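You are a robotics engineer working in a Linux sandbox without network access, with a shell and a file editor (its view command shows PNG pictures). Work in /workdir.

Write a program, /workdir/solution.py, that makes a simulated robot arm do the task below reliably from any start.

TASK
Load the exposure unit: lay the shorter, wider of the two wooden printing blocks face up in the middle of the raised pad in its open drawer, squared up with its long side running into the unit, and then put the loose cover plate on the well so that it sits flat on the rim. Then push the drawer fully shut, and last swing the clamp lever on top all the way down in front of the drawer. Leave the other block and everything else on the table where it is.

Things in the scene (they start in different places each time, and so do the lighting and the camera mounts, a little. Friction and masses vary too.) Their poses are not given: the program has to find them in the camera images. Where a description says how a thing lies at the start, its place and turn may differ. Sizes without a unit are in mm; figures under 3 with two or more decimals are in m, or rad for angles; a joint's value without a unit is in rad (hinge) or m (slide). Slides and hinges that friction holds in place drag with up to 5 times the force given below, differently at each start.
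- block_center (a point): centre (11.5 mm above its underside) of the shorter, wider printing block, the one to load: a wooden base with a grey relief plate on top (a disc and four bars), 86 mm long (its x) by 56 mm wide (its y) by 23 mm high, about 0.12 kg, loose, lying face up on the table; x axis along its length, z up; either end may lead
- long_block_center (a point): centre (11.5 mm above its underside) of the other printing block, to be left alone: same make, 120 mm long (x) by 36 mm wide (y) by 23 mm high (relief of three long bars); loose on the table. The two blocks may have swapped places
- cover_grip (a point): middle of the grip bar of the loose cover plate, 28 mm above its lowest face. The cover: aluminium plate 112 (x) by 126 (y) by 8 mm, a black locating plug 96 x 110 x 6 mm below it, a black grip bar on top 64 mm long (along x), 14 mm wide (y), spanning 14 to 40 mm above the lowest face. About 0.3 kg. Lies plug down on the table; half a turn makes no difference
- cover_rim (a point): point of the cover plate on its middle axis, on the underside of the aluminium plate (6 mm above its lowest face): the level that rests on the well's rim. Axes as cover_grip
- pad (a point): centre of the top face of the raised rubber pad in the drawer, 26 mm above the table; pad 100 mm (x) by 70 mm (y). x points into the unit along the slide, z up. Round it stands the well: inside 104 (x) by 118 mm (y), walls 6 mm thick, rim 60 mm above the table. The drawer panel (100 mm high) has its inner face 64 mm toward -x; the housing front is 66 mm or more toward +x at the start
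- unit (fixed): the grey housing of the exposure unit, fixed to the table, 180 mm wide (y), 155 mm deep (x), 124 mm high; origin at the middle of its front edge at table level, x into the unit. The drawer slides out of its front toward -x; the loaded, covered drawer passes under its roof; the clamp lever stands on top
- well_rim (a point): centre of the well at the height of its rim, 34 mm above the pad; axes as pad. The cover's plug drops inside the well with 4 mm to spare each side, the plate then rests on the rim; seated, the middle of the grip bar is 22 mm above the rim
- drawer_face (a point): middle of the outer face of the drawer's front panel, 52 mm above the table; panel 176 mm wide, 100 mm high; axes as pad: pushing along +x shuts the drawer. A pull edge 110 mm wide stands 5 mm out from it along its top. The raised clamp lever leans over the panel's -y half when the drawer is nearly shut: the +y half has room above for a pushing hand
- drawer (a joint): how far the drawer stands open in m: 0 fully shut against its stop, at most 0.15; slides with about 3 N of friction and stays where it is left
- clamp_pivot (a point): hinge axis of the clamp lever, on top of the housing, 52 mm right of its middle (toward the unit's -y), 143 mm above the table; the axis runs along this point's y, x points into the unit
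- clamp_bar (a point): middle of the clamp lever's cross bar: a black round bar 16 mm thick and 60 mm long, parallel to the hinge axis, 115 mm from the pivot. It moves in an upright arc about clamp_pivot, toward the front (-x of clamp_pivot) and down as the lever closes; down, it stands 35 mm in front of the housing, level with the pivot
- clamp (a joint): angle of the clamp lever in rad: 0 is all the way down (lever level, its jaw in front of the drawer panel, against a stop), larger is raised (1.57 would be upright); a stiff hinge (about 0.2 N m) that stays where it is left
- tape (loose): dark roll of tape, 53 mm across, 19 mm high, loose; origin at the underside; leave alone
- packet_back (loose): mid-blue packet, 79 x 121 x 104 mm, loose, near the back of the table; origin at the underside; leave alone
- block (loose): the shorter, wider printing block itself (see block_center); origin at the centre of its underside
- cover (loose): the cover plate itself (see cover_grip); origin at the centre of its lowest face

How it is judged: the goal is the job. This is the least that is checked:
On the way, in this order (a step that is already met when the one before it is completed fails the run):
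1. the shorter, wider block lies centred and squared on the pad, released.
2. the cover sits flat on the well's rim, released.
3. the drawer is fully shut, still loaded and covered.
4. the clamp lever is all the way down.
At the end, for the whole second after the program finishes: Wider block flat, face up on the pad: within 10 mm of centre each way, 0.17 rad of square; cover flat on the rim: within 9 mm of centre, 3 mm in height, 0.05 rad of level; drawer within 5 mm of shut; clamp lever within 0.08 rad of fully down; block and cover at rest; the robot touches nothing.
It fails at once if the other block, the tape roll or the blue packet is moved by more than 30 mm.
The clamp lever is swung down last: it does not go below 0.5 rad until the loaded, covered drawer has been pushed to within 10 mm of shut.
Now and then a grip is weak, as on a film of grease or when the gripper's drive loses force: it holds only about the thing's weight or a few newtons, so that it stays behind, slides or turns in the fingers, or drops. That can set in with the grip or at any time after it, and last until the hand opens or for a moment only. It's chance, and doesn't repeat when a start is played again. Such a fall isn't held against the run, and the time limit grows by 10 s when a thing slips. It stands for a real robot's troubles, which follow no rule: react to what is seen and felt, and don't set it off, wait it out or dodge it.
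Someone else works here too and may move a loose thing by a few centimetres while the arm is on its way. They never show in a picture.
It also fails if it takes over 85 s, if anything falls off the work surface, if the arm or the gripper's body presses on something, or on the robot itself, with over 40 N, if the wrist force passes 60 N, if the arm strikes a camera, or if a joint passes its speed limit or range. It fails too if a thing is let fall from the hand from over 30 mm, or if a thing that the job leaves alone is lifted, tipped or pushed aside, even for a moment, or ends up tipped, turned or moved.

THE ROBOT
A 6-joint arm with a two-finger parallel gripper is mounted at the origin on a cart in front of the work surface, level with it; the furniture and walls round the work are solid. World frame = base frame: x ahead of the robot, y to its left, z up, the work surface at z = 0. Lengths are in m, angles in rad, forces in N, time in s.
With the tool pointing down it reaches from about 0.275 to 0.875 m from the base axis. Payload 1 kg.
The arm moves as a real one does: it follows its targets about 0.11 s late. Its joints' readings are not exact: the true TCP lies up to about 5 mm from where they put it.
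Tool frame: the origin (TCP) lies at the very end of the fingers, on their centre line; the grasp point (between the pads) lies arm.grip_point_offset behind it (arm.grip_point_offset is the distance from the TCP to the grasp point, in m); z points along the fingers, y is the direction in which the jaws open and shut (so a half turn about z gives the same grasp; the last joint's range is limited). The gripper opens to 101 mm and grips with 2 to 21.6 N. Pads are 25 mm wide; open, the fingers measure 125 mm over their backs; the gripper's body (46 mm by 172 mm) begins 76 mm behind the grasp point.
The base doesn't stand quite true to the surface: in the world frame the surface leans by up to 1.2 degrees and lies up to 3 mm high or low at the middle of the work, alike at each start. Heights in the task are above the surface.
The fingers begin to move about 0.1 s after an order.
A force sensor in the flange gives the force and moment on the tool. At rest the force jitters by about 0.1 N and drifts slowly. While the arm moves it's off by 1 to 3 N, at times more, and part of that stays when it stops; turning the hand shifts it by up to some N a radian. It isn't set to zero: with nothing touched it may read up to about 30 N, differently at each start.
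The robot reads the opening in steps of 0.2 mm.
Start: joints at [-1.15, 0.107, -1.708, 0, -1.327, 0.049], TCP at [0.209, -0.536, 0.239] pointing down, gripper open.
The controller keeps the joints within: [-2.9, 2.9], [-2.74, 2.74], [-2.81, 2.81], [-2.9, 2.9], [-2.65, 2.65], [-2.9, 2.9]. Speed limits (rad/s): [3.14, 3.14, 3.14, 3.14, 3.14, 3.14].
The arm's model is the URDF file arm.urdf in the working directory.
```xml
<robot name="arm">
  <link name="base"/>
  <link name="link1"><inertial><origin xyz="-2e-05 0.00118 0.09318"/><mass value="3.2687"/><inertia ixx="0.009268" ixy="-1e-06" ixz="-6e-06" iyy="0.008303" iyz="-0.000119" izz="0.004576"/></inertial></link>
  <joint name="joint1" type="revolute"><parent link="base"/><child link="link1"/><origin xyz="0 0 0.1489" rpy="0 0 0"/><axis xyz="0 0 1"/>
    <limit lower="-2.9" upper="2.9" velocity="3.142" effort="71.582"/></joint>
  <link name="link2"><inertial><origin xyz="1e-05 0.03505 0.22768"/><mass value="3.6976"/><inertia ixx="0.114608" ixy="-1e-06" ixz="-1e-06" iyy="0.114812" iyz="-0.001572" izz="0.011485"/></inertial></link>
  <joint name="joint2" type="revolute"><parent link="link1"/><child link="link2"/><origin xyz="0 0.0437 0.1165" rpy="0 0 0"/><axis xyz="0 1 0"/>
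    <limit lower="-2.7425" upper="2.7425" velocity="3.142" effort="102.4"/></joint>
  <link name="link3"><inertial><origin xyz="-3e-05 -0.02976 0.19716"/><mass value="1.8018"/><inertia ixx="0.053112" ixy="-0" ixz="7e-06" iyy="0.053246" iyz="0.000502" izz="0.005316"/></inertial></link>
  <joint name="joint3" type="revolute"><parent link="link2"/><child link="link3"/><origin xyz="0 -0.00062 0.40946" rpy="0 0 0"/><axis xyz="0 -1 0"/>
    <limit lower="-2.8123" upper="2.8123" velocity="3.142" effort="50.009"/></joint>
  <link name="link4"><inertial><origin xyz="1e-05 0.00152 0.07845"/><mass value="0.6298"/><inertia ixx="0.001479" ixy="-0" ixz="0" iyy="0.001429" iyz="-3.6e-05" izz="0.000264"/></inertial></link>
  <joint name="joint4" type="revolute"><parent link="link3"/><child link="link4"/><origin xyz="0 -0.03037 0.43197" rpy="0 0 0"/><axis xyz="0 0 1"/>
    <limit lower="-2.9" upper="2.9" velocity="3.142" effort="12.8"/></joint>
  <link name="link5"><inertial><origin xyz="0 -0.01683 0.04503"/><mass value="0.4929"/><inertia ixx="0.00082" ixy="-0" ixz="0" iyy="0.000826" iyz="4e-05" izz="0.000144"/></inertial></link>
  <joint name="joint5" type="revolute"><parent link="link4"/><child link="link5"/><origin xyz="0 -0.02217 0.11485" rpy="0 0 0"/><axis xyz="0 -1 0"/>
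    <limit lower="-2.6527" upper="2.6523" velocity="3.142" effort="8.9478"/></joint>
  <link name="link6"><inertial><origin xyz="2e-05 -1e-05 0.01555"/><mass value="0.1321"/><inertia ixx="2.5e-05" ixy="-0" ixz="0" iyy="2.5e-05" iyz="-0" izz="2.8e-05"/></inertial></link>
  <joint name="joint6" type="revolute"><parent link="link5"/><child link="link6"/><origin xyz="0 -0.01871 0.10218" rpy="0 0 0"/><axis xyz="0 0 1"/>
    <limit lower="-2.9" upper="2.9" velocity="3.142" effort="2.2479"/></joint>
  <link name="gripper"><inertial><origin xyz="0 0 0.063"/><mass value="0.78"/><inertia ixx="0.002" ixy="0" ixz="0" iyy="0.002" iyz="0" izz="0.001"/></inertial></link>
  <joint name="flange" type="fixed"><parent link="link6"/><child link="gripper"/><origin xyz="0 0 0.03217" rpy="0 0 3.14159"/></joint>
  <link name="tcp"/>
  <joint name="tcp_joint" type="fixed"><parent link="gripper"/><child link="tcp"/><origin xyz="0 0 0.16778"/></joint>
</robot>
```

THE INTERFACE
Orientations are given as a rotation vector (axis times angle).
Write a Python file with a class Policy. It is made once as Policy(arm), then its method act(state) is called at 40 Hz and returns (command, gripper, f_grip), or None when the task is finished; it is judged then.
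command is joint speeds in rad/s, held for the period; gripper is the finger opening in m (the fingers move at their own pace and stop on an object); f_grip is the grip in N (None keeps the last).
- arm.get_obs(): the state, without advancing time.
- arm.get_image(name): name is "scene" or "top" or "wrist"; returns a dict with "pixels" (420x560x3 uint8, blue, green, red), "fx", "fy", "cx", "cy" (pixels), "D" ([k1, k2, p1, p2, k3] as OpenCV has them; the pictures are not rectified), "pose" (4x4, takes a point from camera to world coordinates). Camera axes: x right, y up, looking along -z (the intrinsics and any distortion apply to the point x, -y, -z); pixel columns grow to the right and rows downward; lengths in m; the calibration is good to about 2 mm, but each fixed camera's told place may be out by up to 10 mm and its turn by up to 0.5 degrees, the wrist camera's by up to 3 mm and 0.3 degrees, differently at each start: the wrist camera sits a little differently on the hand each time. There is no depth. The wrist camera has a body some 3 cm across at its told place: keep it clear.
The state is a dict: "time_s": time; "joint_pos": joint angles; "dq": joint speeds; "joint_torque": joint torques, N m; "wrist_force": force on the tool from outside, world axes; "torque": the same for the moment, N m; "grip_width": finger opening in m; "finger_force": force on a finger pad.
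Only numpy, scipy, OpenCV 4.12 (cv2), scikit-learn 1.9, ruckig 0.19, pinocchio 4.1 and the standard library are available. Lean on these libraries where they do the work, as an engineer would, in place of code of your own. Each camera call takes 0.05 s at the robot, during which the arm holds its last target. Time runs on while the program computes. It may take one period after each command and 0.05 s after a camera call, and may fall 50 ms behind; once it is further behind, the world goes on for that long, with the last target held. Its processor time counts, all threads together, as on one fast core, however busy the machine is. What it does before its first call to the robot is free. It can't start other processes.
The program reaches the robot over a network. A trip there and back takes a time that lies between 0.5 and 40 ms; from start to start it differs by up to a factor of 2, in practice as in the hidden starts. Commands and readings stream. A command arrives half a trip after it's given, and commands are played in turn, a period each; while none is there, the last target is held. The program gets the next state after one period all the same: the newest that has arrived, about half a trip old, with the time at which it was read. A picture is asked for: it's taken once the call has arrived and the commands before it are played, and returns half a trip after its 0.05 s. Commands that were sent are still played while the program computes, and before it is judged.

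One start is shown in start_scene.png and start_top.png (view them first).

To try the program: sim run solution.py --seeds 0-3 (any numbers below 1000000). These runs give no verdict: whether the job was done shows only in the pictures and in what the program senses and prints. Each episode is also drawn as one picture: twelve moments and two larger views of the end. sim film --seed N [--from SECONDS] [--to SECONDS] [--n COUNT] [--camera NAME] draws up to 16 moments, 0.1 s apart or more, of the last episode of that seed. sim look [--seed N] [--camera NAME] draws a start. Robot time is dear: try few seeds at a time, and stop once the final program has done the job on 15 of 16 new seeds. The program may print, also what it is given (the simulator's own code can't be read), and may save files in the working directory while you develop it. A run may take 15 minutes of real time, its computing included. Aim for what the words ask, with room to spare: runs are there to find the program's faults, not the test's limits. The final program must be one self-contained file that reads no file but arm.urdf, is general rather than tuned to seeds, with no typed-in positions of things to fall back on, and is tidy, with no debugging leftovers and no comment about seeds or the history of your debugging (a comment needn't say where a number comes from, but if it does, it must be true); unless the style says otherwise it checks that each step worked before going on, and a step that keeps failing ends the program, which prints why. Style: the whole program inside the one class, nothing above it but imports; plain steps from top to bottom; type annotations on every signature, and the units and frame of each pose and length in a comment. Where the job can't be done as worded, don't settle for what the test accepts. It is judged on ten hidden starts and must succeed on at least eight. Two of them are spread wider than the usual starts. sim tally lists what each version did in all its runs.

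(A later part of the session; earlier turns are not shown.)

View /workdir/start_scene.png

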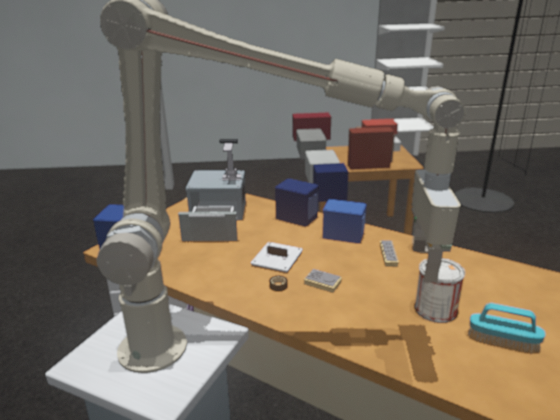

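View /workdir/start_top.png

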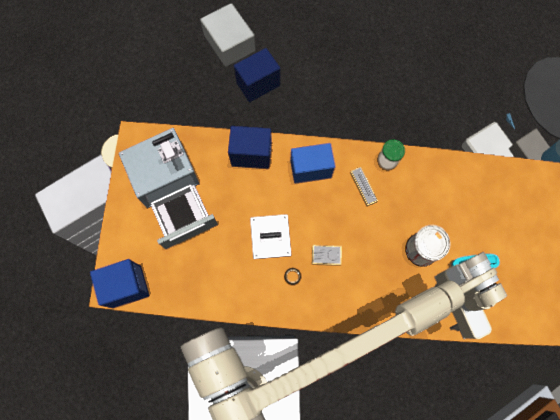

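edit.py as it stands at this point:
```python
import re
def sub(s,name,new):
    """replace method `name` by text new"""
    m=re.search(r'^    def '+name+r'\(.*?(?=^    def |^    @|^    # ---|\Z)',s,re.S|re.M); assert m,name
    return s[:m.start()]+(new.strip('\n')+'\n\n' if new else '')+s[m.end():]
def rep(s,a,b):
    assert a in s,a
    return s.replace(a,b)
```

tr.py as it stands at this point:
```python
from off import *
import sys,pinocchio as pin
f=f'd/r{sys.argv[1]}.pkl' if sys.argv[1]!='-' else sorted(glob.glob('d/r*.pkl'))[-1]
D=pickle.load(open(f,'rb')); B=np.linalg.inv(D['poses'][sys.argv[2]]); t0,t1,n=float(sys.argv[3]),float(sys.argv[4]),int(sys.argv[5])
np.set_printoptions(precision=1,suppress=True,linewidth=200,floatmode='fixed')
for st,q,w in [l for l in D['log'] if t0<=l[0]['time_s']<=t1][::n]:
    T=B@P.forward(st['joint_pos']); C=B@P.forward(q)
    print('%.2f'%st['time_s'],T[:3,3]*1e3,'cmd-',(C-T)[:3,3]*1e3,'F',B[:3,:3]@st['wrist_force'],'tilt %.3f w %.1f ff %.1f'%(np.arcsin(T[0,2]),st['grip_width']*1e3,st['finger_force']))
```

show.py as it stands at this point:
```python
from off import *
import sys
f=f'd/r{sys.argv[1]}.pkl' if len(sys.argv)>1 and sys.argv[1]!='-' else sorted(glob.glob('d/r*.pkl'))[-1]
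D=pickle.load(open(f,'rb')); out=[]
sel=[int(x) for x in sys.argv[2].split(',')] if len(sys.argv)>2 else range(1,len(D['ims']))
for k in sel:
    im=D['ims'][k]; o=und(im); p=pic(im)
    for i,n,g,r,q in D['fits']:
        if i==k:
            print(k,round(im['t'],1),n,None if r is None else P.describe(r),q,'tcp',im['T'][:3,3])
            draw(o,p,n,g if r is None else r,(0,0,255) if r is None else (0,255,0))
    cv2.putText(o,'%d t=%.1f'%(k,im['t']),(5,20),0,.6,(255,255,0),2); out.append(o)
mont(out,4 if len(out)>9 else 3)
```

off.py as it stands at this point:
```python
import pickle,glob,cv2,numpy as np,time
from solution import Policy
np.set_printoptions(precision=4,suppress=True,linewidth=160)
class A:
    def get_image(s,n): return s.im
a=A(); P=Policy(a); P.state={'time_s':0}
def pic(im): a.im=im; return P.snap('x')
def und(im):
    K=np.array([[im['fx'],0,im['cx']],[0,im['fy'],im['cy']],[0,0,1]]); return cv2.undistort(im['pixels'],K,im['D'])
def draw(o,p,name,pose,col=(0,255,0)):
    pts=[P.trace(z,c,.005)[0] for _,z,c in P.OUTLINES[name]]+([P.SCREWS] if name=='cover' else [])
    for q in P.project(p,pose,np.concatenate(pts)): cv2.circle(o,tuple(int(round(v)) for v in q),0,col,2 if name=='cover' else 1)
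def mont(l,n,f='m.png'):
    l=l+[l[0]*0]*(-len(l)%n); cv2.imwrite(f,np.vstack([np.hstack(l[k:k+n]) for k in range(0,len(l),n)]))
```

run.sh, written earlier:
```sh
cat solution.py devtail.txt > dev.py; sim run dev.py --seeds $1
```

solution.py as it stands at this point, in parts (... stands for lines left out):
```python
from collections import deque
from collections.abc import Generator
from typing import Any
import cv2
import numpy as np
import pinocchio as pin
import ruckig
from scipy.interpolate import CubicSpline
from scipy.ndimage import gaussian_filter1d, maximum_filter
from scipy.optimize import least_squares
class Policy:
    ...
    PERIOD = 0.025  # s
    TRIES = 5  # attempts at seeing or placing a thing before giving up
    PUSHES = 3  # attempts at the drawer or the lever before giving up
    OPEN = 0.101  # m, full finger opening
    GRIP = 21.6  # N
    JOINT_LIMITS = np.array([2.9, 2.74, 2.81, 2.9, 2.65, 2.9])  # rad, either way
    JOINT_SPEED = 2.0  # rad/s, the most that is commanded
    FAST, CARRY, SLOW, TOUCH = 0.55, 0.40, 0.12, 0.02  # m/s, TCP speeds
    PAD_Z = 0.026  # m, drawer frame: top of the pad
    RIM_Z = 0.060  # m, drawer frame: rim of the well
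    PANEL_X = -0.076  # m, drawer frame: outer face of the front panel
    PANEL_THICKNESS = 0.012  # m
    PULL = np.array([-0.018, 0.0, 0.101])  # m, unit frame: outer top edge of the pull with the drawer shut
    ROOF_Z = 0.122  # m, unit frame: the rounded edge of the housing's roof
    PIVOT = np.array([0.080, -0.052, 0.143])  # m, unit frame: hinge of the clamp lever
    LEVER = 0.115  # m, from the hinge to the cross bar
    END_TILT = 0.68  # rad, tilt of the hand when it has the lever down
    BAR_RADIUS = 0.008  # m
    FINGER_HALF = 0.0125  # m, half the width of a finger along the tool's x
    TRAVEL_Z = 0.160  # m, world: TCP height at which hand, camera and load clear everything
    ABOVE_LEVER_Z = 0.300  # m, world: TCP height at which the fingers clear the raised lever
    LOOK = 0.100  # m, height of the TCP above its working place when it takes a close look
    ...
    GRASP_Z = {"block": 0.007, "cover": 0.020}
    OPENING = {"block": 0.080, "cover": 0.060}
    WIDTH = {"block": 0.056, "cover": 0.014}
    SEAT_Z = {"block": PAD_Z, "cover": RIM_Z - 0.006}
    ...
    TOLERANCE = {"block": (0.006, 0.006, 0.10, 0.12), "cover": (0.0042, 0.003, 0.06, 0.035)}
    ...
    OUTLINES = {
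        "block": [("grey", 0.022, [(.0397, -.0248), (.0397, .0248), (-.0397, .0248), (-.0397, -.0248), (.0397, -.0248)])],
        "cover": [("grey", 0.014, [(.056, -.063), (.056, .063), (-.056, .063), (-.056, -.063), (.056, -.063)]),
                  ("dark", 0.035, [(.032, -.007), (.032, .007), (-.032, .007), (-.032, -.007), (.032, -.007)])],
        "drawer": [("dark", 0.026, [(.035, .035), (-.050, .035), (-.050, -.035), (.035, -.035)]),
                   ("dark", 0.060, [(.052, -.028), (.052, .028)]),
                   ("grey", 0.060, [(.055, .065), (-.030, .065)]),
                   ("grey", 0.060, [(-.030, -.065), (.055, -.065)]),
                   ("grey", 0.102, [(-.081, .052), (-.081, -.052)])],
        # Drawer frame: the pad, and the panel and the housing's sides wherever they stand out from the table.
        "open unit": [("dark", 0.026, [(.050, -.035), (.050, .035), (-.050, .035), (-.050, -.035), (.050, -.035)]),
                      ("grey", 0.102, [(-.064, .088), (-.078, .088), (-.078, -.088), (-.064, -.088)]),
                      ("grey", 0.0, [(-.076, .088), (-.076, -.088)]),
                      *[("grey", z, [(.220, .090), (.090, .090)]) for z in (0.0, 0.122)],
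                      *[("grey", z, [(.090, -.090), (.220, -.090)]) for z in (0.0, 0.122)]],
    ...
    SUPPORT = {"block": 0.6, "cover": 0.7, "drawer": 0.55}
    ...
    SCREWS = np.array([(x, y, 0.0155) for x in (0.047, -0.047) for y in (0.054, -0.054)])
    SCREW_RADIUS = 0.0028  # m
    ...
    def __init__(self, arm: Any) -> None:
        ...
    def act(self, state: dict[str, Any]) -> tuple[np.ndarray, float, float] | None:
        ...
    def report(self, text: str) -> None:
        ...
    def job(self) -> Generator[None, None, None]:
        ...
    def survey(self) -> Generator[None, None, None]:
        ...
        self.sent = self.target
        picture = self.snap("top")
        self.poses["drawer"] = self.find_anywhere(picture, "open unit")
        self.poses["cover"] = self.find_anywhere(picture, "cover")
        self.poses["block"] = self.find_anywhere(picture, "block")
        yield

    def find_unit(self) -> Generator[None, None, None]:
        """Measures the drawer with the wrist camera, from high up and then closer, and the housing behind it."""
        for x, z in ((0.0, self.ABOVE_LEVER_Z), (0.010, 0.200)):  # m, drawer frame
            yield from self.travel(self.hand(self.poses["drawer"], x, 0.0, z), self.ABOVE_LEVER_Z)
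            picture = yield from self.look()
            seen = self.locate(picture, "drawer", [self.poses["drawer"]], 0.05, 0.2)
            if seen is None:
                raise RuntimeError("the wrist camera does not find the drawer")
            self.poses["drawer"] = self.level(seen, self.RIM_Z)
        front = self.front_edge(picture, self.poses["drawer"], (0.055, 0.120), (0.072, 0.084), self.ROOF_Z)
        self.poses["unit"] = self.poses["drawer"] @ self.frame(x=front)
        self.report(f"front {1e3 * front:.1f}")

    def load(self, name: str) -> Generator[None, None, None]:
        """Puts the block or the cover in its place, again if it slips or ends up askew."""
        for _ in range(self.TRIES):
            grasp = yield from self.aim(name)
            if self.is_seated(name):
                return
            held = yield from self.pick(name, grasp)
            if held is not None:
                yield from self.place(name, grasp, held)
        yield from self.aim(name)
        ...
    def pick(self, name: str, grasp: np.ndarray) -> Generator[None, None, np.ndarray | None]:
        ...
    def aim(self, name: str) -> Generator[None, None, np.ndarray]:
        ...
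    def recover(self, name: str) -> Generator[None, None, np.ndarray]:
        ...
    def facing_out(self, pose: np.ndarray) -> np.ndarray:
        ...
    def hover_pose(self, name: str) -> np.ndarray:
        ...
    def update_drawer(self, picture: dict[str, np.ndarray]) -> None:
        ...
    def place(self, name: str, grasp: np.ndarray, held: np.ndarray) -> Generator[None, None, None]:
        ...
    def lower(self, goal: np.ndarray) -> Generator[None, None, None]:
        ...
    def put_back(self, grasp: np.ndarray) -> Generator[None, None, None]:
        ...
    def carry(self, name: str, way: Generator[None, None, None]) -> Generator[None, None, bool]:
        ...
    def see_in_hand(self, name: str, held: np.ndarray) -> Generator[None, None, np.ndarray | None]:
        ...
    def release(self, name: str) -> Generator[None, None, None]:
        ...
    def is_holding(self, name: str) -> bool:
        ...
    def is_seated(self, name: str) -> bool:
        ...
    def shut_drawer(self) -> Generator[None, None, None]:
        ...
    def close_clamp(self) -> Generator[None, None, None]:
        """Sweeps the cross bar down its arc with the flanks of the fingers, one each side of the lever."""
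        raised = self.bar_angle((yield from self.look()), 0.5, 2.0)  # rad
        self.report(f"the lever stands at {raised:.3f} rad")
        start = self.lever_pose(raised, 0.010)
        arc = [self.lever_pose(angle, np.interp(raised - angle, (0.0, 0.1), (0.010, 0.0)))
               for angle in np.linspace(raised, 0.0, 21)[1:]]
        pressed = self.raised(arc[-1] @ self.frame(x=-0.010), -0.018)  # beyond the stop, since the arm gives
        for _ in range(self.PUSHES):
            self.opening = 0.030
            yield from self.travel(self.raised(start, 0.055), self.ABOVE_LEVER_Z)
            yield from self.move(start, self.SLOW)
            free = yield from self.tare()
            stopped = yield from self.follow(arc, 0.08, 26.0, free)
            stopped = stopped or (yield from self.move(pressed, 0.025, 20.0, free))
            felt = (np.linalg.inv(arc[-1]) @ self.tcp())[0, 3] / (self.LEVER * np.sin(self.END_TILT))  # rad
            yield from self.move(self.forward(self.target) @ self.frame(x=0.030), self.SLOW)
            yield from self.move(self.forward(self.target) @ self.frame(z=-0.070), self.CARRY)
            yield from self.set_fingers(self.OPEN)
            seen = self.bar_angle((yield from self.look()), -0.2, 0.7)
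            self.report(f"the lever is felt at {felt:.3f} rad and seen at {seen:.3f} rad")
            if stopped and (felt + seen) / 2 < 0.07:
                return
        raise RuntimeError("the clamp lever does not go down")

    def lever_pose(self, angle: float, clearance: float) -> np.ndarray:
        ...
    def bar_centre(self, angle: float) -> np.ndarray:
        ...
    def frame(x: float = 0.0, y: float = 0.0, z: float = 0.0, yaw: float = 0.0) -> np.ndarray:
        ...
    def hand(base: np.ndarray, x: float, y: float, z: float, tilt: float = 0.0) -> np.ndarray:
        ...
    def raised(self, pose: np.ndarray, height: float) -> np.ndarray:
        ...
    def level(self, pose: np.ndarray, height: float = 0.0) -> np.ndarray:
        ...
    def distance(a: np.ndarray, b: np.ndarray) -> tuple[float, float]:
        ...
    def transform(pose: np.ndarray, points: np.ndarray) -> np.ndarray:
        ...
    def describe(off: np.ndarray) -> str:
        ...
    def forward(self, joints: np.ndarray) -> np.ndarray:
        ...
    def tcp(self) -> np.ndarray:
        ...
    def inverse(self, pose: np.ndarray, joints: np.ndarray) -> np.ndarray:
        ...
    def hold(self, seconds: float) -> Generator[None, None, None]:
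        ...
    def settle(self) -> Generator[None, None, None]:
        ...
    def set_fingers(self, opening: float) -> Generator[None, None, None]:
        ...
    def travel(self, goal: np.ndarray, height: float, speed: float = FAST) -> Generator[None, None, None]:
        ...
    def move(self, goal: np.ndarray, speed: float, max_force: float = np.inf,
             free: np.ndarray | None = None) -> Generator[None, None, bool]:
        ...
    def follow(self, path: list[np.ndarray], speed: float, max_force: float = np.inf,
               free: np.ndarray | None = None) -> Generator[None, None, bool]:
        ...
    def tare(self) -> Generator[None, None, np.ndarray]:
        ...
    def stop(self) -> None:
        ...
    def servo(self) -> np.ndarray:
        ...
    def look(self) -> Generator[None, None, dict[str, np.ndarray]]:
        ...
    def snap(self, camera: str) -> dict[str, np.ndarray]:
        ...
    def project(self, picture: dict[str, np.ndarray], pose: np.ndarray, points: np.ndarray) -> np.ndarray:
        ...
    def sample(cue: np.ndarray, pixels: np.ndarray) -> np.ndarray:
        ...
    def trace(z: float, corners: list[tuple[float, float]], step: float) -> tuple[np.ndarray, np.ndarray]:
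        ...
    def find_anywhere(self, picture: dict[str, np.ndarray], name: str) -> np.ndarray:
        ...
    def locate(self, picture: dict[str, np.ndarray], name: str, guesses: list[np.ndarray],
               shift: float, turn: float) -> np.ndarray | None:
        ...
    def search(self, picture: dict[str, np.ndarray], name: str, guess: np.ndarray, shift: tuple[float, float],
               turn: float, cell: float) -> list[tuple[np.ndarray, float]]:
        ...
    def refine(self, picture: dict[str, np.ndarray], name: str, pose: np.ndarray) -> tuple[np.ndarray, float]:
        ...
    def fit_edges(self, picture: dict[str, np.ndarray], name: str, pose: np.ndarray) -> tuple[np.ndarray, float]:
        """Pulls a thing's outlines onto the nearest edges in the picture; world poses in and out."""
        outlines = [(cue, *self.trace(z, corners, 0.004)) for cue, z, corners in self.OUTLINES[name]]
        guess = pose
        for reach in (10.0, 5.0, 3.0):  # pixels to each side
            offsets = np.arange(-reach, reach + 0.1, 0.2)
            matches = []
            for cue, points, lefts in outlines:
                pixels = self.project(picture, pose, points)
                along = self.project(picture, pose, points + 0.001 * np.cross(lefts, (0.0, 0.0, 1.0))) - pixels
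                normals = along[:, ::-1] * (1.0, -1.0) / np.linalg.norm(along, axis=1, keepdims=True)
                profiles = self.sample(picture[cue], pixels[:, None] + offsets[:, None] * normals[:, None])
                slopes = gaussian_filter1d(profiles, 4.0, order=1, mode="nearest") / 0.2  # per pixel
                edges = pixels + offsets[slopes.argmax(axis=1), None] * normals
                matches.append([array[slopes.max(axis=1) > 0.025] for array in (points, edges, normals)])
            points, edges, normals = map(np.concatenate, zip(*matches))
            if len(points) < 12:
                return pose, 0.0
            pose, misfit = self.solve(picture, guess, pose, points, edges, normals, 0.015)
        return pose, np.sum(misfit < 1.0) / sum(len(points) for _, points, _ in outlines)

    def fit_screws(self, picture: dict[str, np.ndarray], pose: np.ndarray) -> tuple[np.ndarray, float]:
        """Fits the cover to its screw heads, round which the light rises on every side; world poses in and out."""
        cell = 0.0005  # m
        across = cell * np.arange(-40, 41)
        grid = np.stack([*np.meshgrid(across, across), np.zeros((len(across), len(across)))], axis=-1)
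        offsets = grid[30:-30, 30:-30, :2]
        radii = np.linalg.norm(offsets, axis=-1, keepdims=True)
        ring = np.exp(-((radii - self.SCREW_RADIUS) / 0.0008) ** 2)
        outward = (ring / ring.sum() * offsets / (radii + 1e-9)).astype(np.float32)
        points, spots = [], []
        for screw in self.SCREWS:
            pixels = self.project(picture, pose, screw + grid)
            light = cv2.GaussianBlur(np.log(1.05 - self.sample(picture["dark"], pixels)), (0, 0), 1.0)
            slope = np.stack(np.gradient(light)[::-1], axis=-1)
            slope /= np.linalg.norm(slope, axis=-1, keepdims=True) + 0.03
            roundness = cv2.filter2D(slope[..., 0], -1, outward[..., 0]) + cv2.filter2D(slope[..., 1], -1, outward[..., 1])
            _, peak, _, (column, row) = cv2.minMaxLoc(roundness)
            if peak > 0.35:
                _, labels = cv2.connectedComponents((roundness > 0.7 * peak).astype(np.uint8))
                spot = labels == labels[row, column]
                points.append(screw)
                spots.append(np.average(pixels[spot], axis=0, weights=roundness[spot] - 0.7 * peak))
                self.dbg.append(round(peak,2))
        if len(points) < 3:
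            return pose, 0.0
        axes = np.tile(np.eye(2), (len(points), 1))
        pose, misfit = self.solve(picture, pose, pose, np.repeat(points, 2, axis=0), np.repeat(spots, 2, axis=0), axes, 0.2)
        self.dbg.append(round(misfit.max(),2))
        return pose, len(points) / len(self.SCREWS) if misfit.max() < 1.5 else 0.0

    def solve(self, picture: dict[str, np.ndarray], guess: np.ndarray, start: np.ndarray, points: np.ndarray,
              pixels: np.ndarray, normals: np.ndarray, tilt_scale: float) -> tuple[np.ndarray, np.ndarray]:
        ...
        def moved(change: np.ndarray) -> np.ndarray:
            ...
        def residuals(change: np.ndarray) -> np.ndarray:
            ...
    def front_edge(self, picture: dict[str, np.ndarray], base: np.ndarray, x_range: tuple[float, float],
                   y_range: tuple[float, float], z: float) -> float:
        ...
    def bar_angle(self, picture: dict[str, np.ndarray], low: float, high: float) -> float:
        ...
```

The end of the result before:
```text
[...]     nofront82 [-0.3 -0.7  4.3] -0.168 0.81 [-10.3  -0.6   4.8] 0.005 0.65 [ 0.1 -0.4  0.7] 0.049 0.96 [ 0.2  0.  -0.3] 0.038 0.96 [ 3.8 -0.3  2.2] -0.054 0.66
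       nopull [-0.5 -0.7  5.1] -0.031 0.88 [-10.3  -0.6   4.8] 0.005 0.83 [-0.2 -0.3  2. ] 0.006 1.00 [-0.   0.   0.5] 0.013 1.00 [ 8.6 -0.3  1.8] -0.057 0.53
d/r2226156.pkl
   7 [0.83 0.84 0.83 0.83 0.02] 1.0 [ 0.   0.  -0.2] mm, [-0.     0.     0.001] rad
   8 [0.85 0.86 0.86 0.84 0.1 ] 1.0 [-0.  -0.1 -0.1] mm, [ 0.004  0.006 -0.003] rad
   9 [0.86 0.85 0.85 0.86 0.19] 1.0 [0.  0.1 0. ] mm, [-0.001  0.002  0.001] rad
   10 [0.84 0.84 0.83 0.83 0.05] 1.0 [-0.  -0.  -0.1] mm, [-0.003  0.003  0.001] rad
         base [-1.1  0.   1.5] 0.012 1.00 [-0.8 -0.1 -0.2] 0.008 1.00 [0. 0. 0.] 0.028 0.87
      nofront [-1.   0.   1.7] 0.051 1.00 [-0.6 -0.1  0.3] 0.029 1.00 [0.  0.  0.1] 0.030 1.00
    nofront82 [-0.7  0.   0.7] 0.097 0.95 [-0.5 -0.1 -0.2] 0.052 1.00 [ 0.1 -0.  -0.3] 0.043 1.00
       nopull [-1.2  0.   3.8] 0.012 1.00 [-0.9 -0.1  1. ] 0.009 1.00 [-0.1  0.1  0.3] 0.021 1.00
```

```bash
cd /workdir; python - <<'E'
from edit import *
s=open('solution.py').read()
s=re.sub(r' *self\.dbg.*\n','',s); s=rep(s,'    dbg = []\n',''); s=rep(s,'peak > 0.35','peak > 0.5')
s=rep(s,'(-.081, .052), (-.081, -.052)','(-.0805, .052), (-.0805, -.052)')
s=rep(s,'points, edges, normals, 0.015)','points, edges, normals, 0.004 if name == "drawer" else 0.015)')
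s=sub(s,'find_unit','''
    def find_unit(self) -> Generator[None, None, None]:
        """Measures the drawer with the wrist camera, from high up and then closer, and the housing behind it."""
        yield from self.travel(self.hand(self.poses["drawer"], -0.020, 0.0, self.ABOVE_LEVER_Z), self.ABOVE_LEVER_Z)
        for _ in range(self.TRIES):
            picture = yield from self.look()
            seen = self.locate(picture, "drawer", [self.poses["drawer"]], 0.05, 0.2)
            if seen is None:
                raise RuntimeError("the wrist camera does not find the drawer")
            drawer = self.poses["drawer"] = self.level(seen, self.RIM_Z)
            close = self.hand(drawer, 0.0, 0.0, 0.190)
            if self.distance(self.tcp(), close)[0] < 0.008:
                front = self.front_edge(picture, drawer, (0.055, 0.120), (0.072, 0.084), self.ROOF_Z)
                self.poses["unit"] = drawer @ self.frame(x=front)
                return
            yield from self.move(close, self.FAST)
        raise RuntimeError("the pictures of the drawer do not agree")
''')
s=rep(s,'''            yield from self.move(self.forward(self.target) @ self.frame(z=-0.070), self.CARRY)
            yield from self.set_fingers(self.OPEN)
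            seen = self.bar_angle((yield from self.look()), -0.2, 0.7)
            self.report(f"the lever is felt at {felt:.3f} rad and seen at {seen:.3f} rad")
            if stopped and (felt + seen) / 2 < 0.07:
                return
''','''            yield from self.move(self.raised(self.forward(self.target), 0.040), self.CARRY)
            if not stopped or felt > 0.15:
                self.report("the lever's stop is not felt where it should be")
                continue
            self.opening = self.OPEN
            yield from self.move(self.hand(self.poses["unit"], 0.010, self.PIVOT[1], 0.210), self.CARRY)
            seen = self.bar_angle((yield from self.look()), -0.2, 0.5)
            self.report(f"the lever is felt at {felt:.3f} rad and seen at {seen:.3f} rad")
            if (felt + seen) / 2 < 0.07:
                return
''')
s=rep(s,'''        raised = self.bar_angle((yield from self.look()), 0.5, 2.0)  # rad
''','''        raised = self.bar_angle(self.snap("wrist"), 0.5, 2.0)  # rad
''')
open('solution.py','w').write(s)
E
sed -i 's/^cat solution/rm -f last; cat solution/' run.sh; for s in 193 179 3; do sh run.sh $s | grep -v "in hand\|drawn"; done
```

```text
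seed 193: ran (18.76 s, 0.33 s of it while the program computed)
  peaks (forces smoothed over 0.04 s; joint_speed as a share of its limit): {'wrist_N': 32.88, 'joint_speed': 0.61}
  printed:
    id 22825645935
      6.7 s  the block lies off its seat by [ -61.8 -380.8  -26.9] mm, [-0.005  0.009  0.841] rad
      7.4 s  the hand met something on its way down to the block
      8.8 s  the block lies off its seat by [ -61.8 -380.9  -26.8] mm, [-0.006  0.01   0.841] rad
      9.5 s  the hand met something on its way down to the block
     11.0 s  the block lies off its seat by [ -61.8 -380.9  -26.8] mm, [-0.006  0.011  0.842] rad
     11.7 s  the hand met something on its way down to the block
     13.1 s  the block lies off its seat by [ -61.8 -380.8  -26.7] mm, [-0.005  0.01   0.842] rad
     13.8 s  the hand met something on its way down to the block
     15.2 s  the block lies off its seat by [ -61.8 -380.9  -26.8] mm, [-0.006  0.011  0.841] rad
     15.9 s  the hand met something on its way down to the block
     17.4 s  the block lies off its seat by [ -61.8 -380.8  -26.8] mm, [-0.005  0.009  0.841] rad
     17.4 s  giving up: the block is not in its place after 5 tries
1 run
seed 179: ran (46.69 s, 0.38 s of it while the program computed)
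  peaks (forces smoothed over 0.04 s; joint_speed as a share of its limit): {'wrist_N': 31.39, 'joint_speed': 0.56}
  printed:
    id 22883006746
      8.0 s  the block lies off its seat by [-421.9 -488.3  -32.9] mm, [-0.002  0.014  0.162] rad
     16.4 s  set down at [ 0.1 -0.   0.4] mm, [-0.    -0.    -0.001] rad
     17.9 s  the block lies off its seat by [-1.1 -0.8 -0.9] mm, [-0.001  0.003 -0.004] rad
     20.1 s  the cover lies off its seat by [-175.8 -361.6  -55.5] mm, [ 0.001 -0.007 -0.627] rad
     27.8 s  set down at [ 1.7  0.2 -1.7] mm, [-0.     0.005  0.   ] rad
     29.3 s  the cover lies off its seat by [ 0.6 -0.8  0.8] mm, [-0.004 -0.006  0.002] rad
     36.6 s  the drawer is felt 1.9 mm and seen 1.9 mm from shut
     36.6 s  the lever stands at 1.185 rad
     45.3 s  the lever is felt at -0.001 rad and seen at 0.025 rad
     45.3 s  done
1 run
seed 3: ran (46.09 s, 0.39 s of it while the program computed)
  peaks (forces smoothed over 0.04 s; joint_speed as a share of its limit): {'wrist_N': 33.0, 'joint_speed': 0.63}; upsets: ['block was moved 25 mm at 5.1 s']
  printed:
    id 22999006740
      7.9 s  the block lies off its seat by [-286.4 -403.2  -27.8] mm, [ 0.022  0.009 -1.931] rad
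     15.8 s  set down at [-0.  -0.  -1.1] mm, [ 0. -0.  0.] rad
     17.3 s  the block lies off its seat by [-1.4 -0.6  1.1] mm, [-0.002 -0.001 -0.003] rad
     19.6 s  the cover lies off its seat by [-145.2 -307.2  -53.8] mm, [ 0.002 -0.006  0.903] rad
     27.2 s  set down at [ 2.7  0.2 -1.5] mm, [-0.     0.006  0.001] rad
     28.9 s  the cover lies off its seat by [ 2.1 -0.3  1.5] mm, [-0.005 -0.009 -0.003] rad
     36.1 s  the drawer is felt 0.7 mm and seen 1.7 mm from shut
     36.1 s  the lever stands at 1.290 rad
     44.7 s  the lever is felt at 0.007 rad and seen at 0.025 rad
     44.7 s  done
1 run
```

```bash
cd /workdir; python tr.py 22825645935 block 6.7 7.7 2; python show.py 22825645935 3,4; sim film --seed 193 --from 7.0 --to 7.5 --n 4 --camera wrist
```

View /workdir/m.png

```text
6.78 [ -7.8  -3.8 108.3] cmd- [ 0.4  0.9 -3.7] F [ -3.2 -16.8  -5.4] tilt 0.010 w 100.8 ff 0.0
6.83 [ -8.0  -4.2 108.6] cmd- [  1.3   1.5 -10.2] F [ -4.3 -16.9  -4.9] tilt 0.010 w 100.8 ff 0.0
6.88 [ -8.0  -4.0 108.6] cmd- [  2.6   1.9 -19.8] F [ -4.0 -16.4  -4.7] tilt 0.010 w 100.1 ff 0.0
6.92 [ -8.0  -4.3 108.0] cmd- [  3.8   2.6 -29.1] F [ -4.0 -16.9  -4.3] tilt 0.010 w 95.9 ff 0.0
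6.97 [ -8.0  -4.6 106.6] cmd- [  4.9   3.5 -37.7] F [ -4.8 -17.0  -3.2] tilt 0.010 w 89.7 ff 0.0
7.03 [ -8.0  -6.3 105.5] cmd- [  6.1   5.7 -46.5] F [ -3.3 -18.3  -3.3] tilt 0.010 w 83.7 ff 0.2
7.08 [ -7.9  -7.6 105.2] cmd- [  7.0   7.4 -54.6] F [ -3.6 -13.8   6.6] tilt 0.008 w 81.3 ff 5.8
7.12 [ -7.9  -8.9 105.0] cmd- [  7.5   8.9 -57.9] F [ -3.8 -10.4  12.7] tilt 0.007 w 80.4 ff 9.2
7.17 [ -8.1 -13.5 104.3] cmd- [0.0 0.0 0.0] F [ -4.4 -10.5  21.0] tilt 0.005 w 80.1 ff 12.8
7.22 [ -8.0 -19.0 103.6] cmd- [-0.1  5.4  0.7] F [ -4.0 -10.6  28.6] tilt 0.003 w 79.9 ff 16.5
7.28 [ -7.7 -20.9 103.6] cmd- [-0.5  7.4  0.7] F [ -5.2 -17.1  10.4] tilt 0.003 w 79.9 ff 7.3
7.33 [ -8.2 -18.1 104.1] cmd- [0.1 4.6 0.2] F [ -5.6 -19.7   0.3] tilt 0.005 w 79.9 ff 2.2
7.38 [ -8.6 -13.4 104.7] cmd- [-0.0 -0.0  0.2] F [ -3.4 -17.1  -1.1] tilt 0.005 w 79.9 ff 1.4
7.42 [ -8.1 -13.2 104.7] cmd- [-0.5 -0.3  3.9] F [ -3.1 -17.7  -1.2] tilt 0.006 w 79.9 ff 1.5
7.47 [ -7.9 -13.2 104.7] cmd- [-0.8 -0.2 12.7] F [ -4.1 -19.6  -1.7] tilt 0.005 w 79.9 ff 1.7
7.53 [ -8.6 -11.5 104.9] cmd- [-0.3 -2.0 26.2] F [ -4.8 -17.8  -0.2] tilt 0.005 w 79.9 ff 2.2
7.58 [ -8.8 -10.8 104.9] cmd- [-0.3 -2.6 44.7] F [ -4.1 -17.5  -0.8] tilt 0.006 w 79.9 ff 2.1
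7.62 [ -8.8  -9.8 105.1] cmd- [-0.5 -3.7 64.3] F [ -3.5 -19.5  -2.4] tilt 0.005 w 79.9 ff 1.3
7.67 [ -8.4  -5.7 105.7] cmd- [-1.0 -7.7 80.0] F [ -2.8 -18.4  -5.6] tilt 0.007 w 79.9 ff 0.0
3 4.7 drawer [521.9 140.6   1.6] mm, [ 0.003 -0.016  0.418] rad 1.0 tcp [0.521  0.1401 0.1918]
4 6.7 block [ 619.2 -232.8    0.7] mm, [-0.007  0.009  1.259] rad 1.0 tcp [ 0.6206 -0.2399  0.1095]
picture: /workdir/pics/part_0_193.png
```

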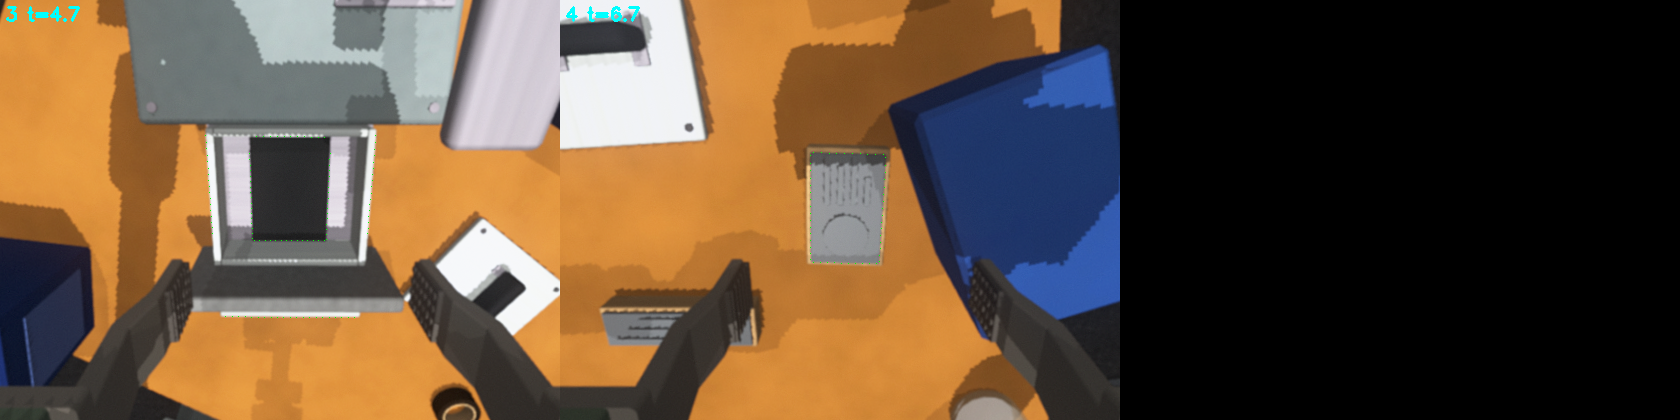

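```bash
cd /workdir; sim tally | tail -4; cat > t5.py <<'E'
from off import *
ims,log=pickle.load(open('d/e220452.pkl','rb'))
P.report=lambda t:None; res=[]
for i in range(11,111):
    im=dict(ims[0],pixels=cv2.imread(f'pics/look_{i}.png')); p=pic(im); o=und(im); f=o.astype(float)
    w=(f[...,2]-f[...,0])/(f[...,2]+f[...,0]+15)
    r,s=P.search(p,'block',P.frame(x=.5),(.2,.5),np.pi/2,.004)[0]
    g=np.stack([*np.meshgrid(np.arange(-.12,.12,.001),np.arange(-.12,.12,.001)),np.full((240,240),.015)],-1)
    m=(P.sample(w.astype(np.float32),P.project(p,r,g))<.2)&~((abs(g[...,0])<.049)&(abs(g[...,1])<.035))
    d=np.hypot(np.maximum(abs(g[...,0])-.0125,0),np.maximum(abs(g[...,1])-.052,0))
    res.append((d[m].min(initial=.2),i+89,cv2.resize(P.sample(o,P.project(p,r,g)),(360,360))))
res.sort(key=lambda r:r[0]); print([(round(r[0]*1e3),r[1]) for r in res[:16]]); 
sc=cv2.resize(ims[1]['pixels'][150:330,260:500],(1440,1080),interpolation=cv2.INTER_CUBIC)
mont([r[2] for r in res[:8]],4); cv2.imwrite('m.png',np.vstack([cv2.imread('m.png'),sc]))
E
python t5.py
```

View /workdir/m.png

```text
version 6, dev.py: 2 runs, on seeds 0-1; peak wrist force 33 N, highest fall 0 mm, largest shift of a thing to be left alone 0 mm
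version 7, dev.py: 6 runs, on seeds 1-6; peak wrist force 34 N, highest fall 0 mm, largest shift of a thing to be left alone 0 mm
version 8, dev.py: 3 runs, on seeds 3,179,193; peak wrist force 33 N, highest fall 0 mm, largest shift of a thing to be left alone 15 mm
The program as it stands hasn't run.
[(0, 193), (0, 186), (3, 109), (18, 135), (19, 185), (19, 151), (20, 127), (20, 176), (20, 162), (20, 198), (21, 187), (24, 177), (25, 181), (25, 179), (25, 118), (26, 114)]
```

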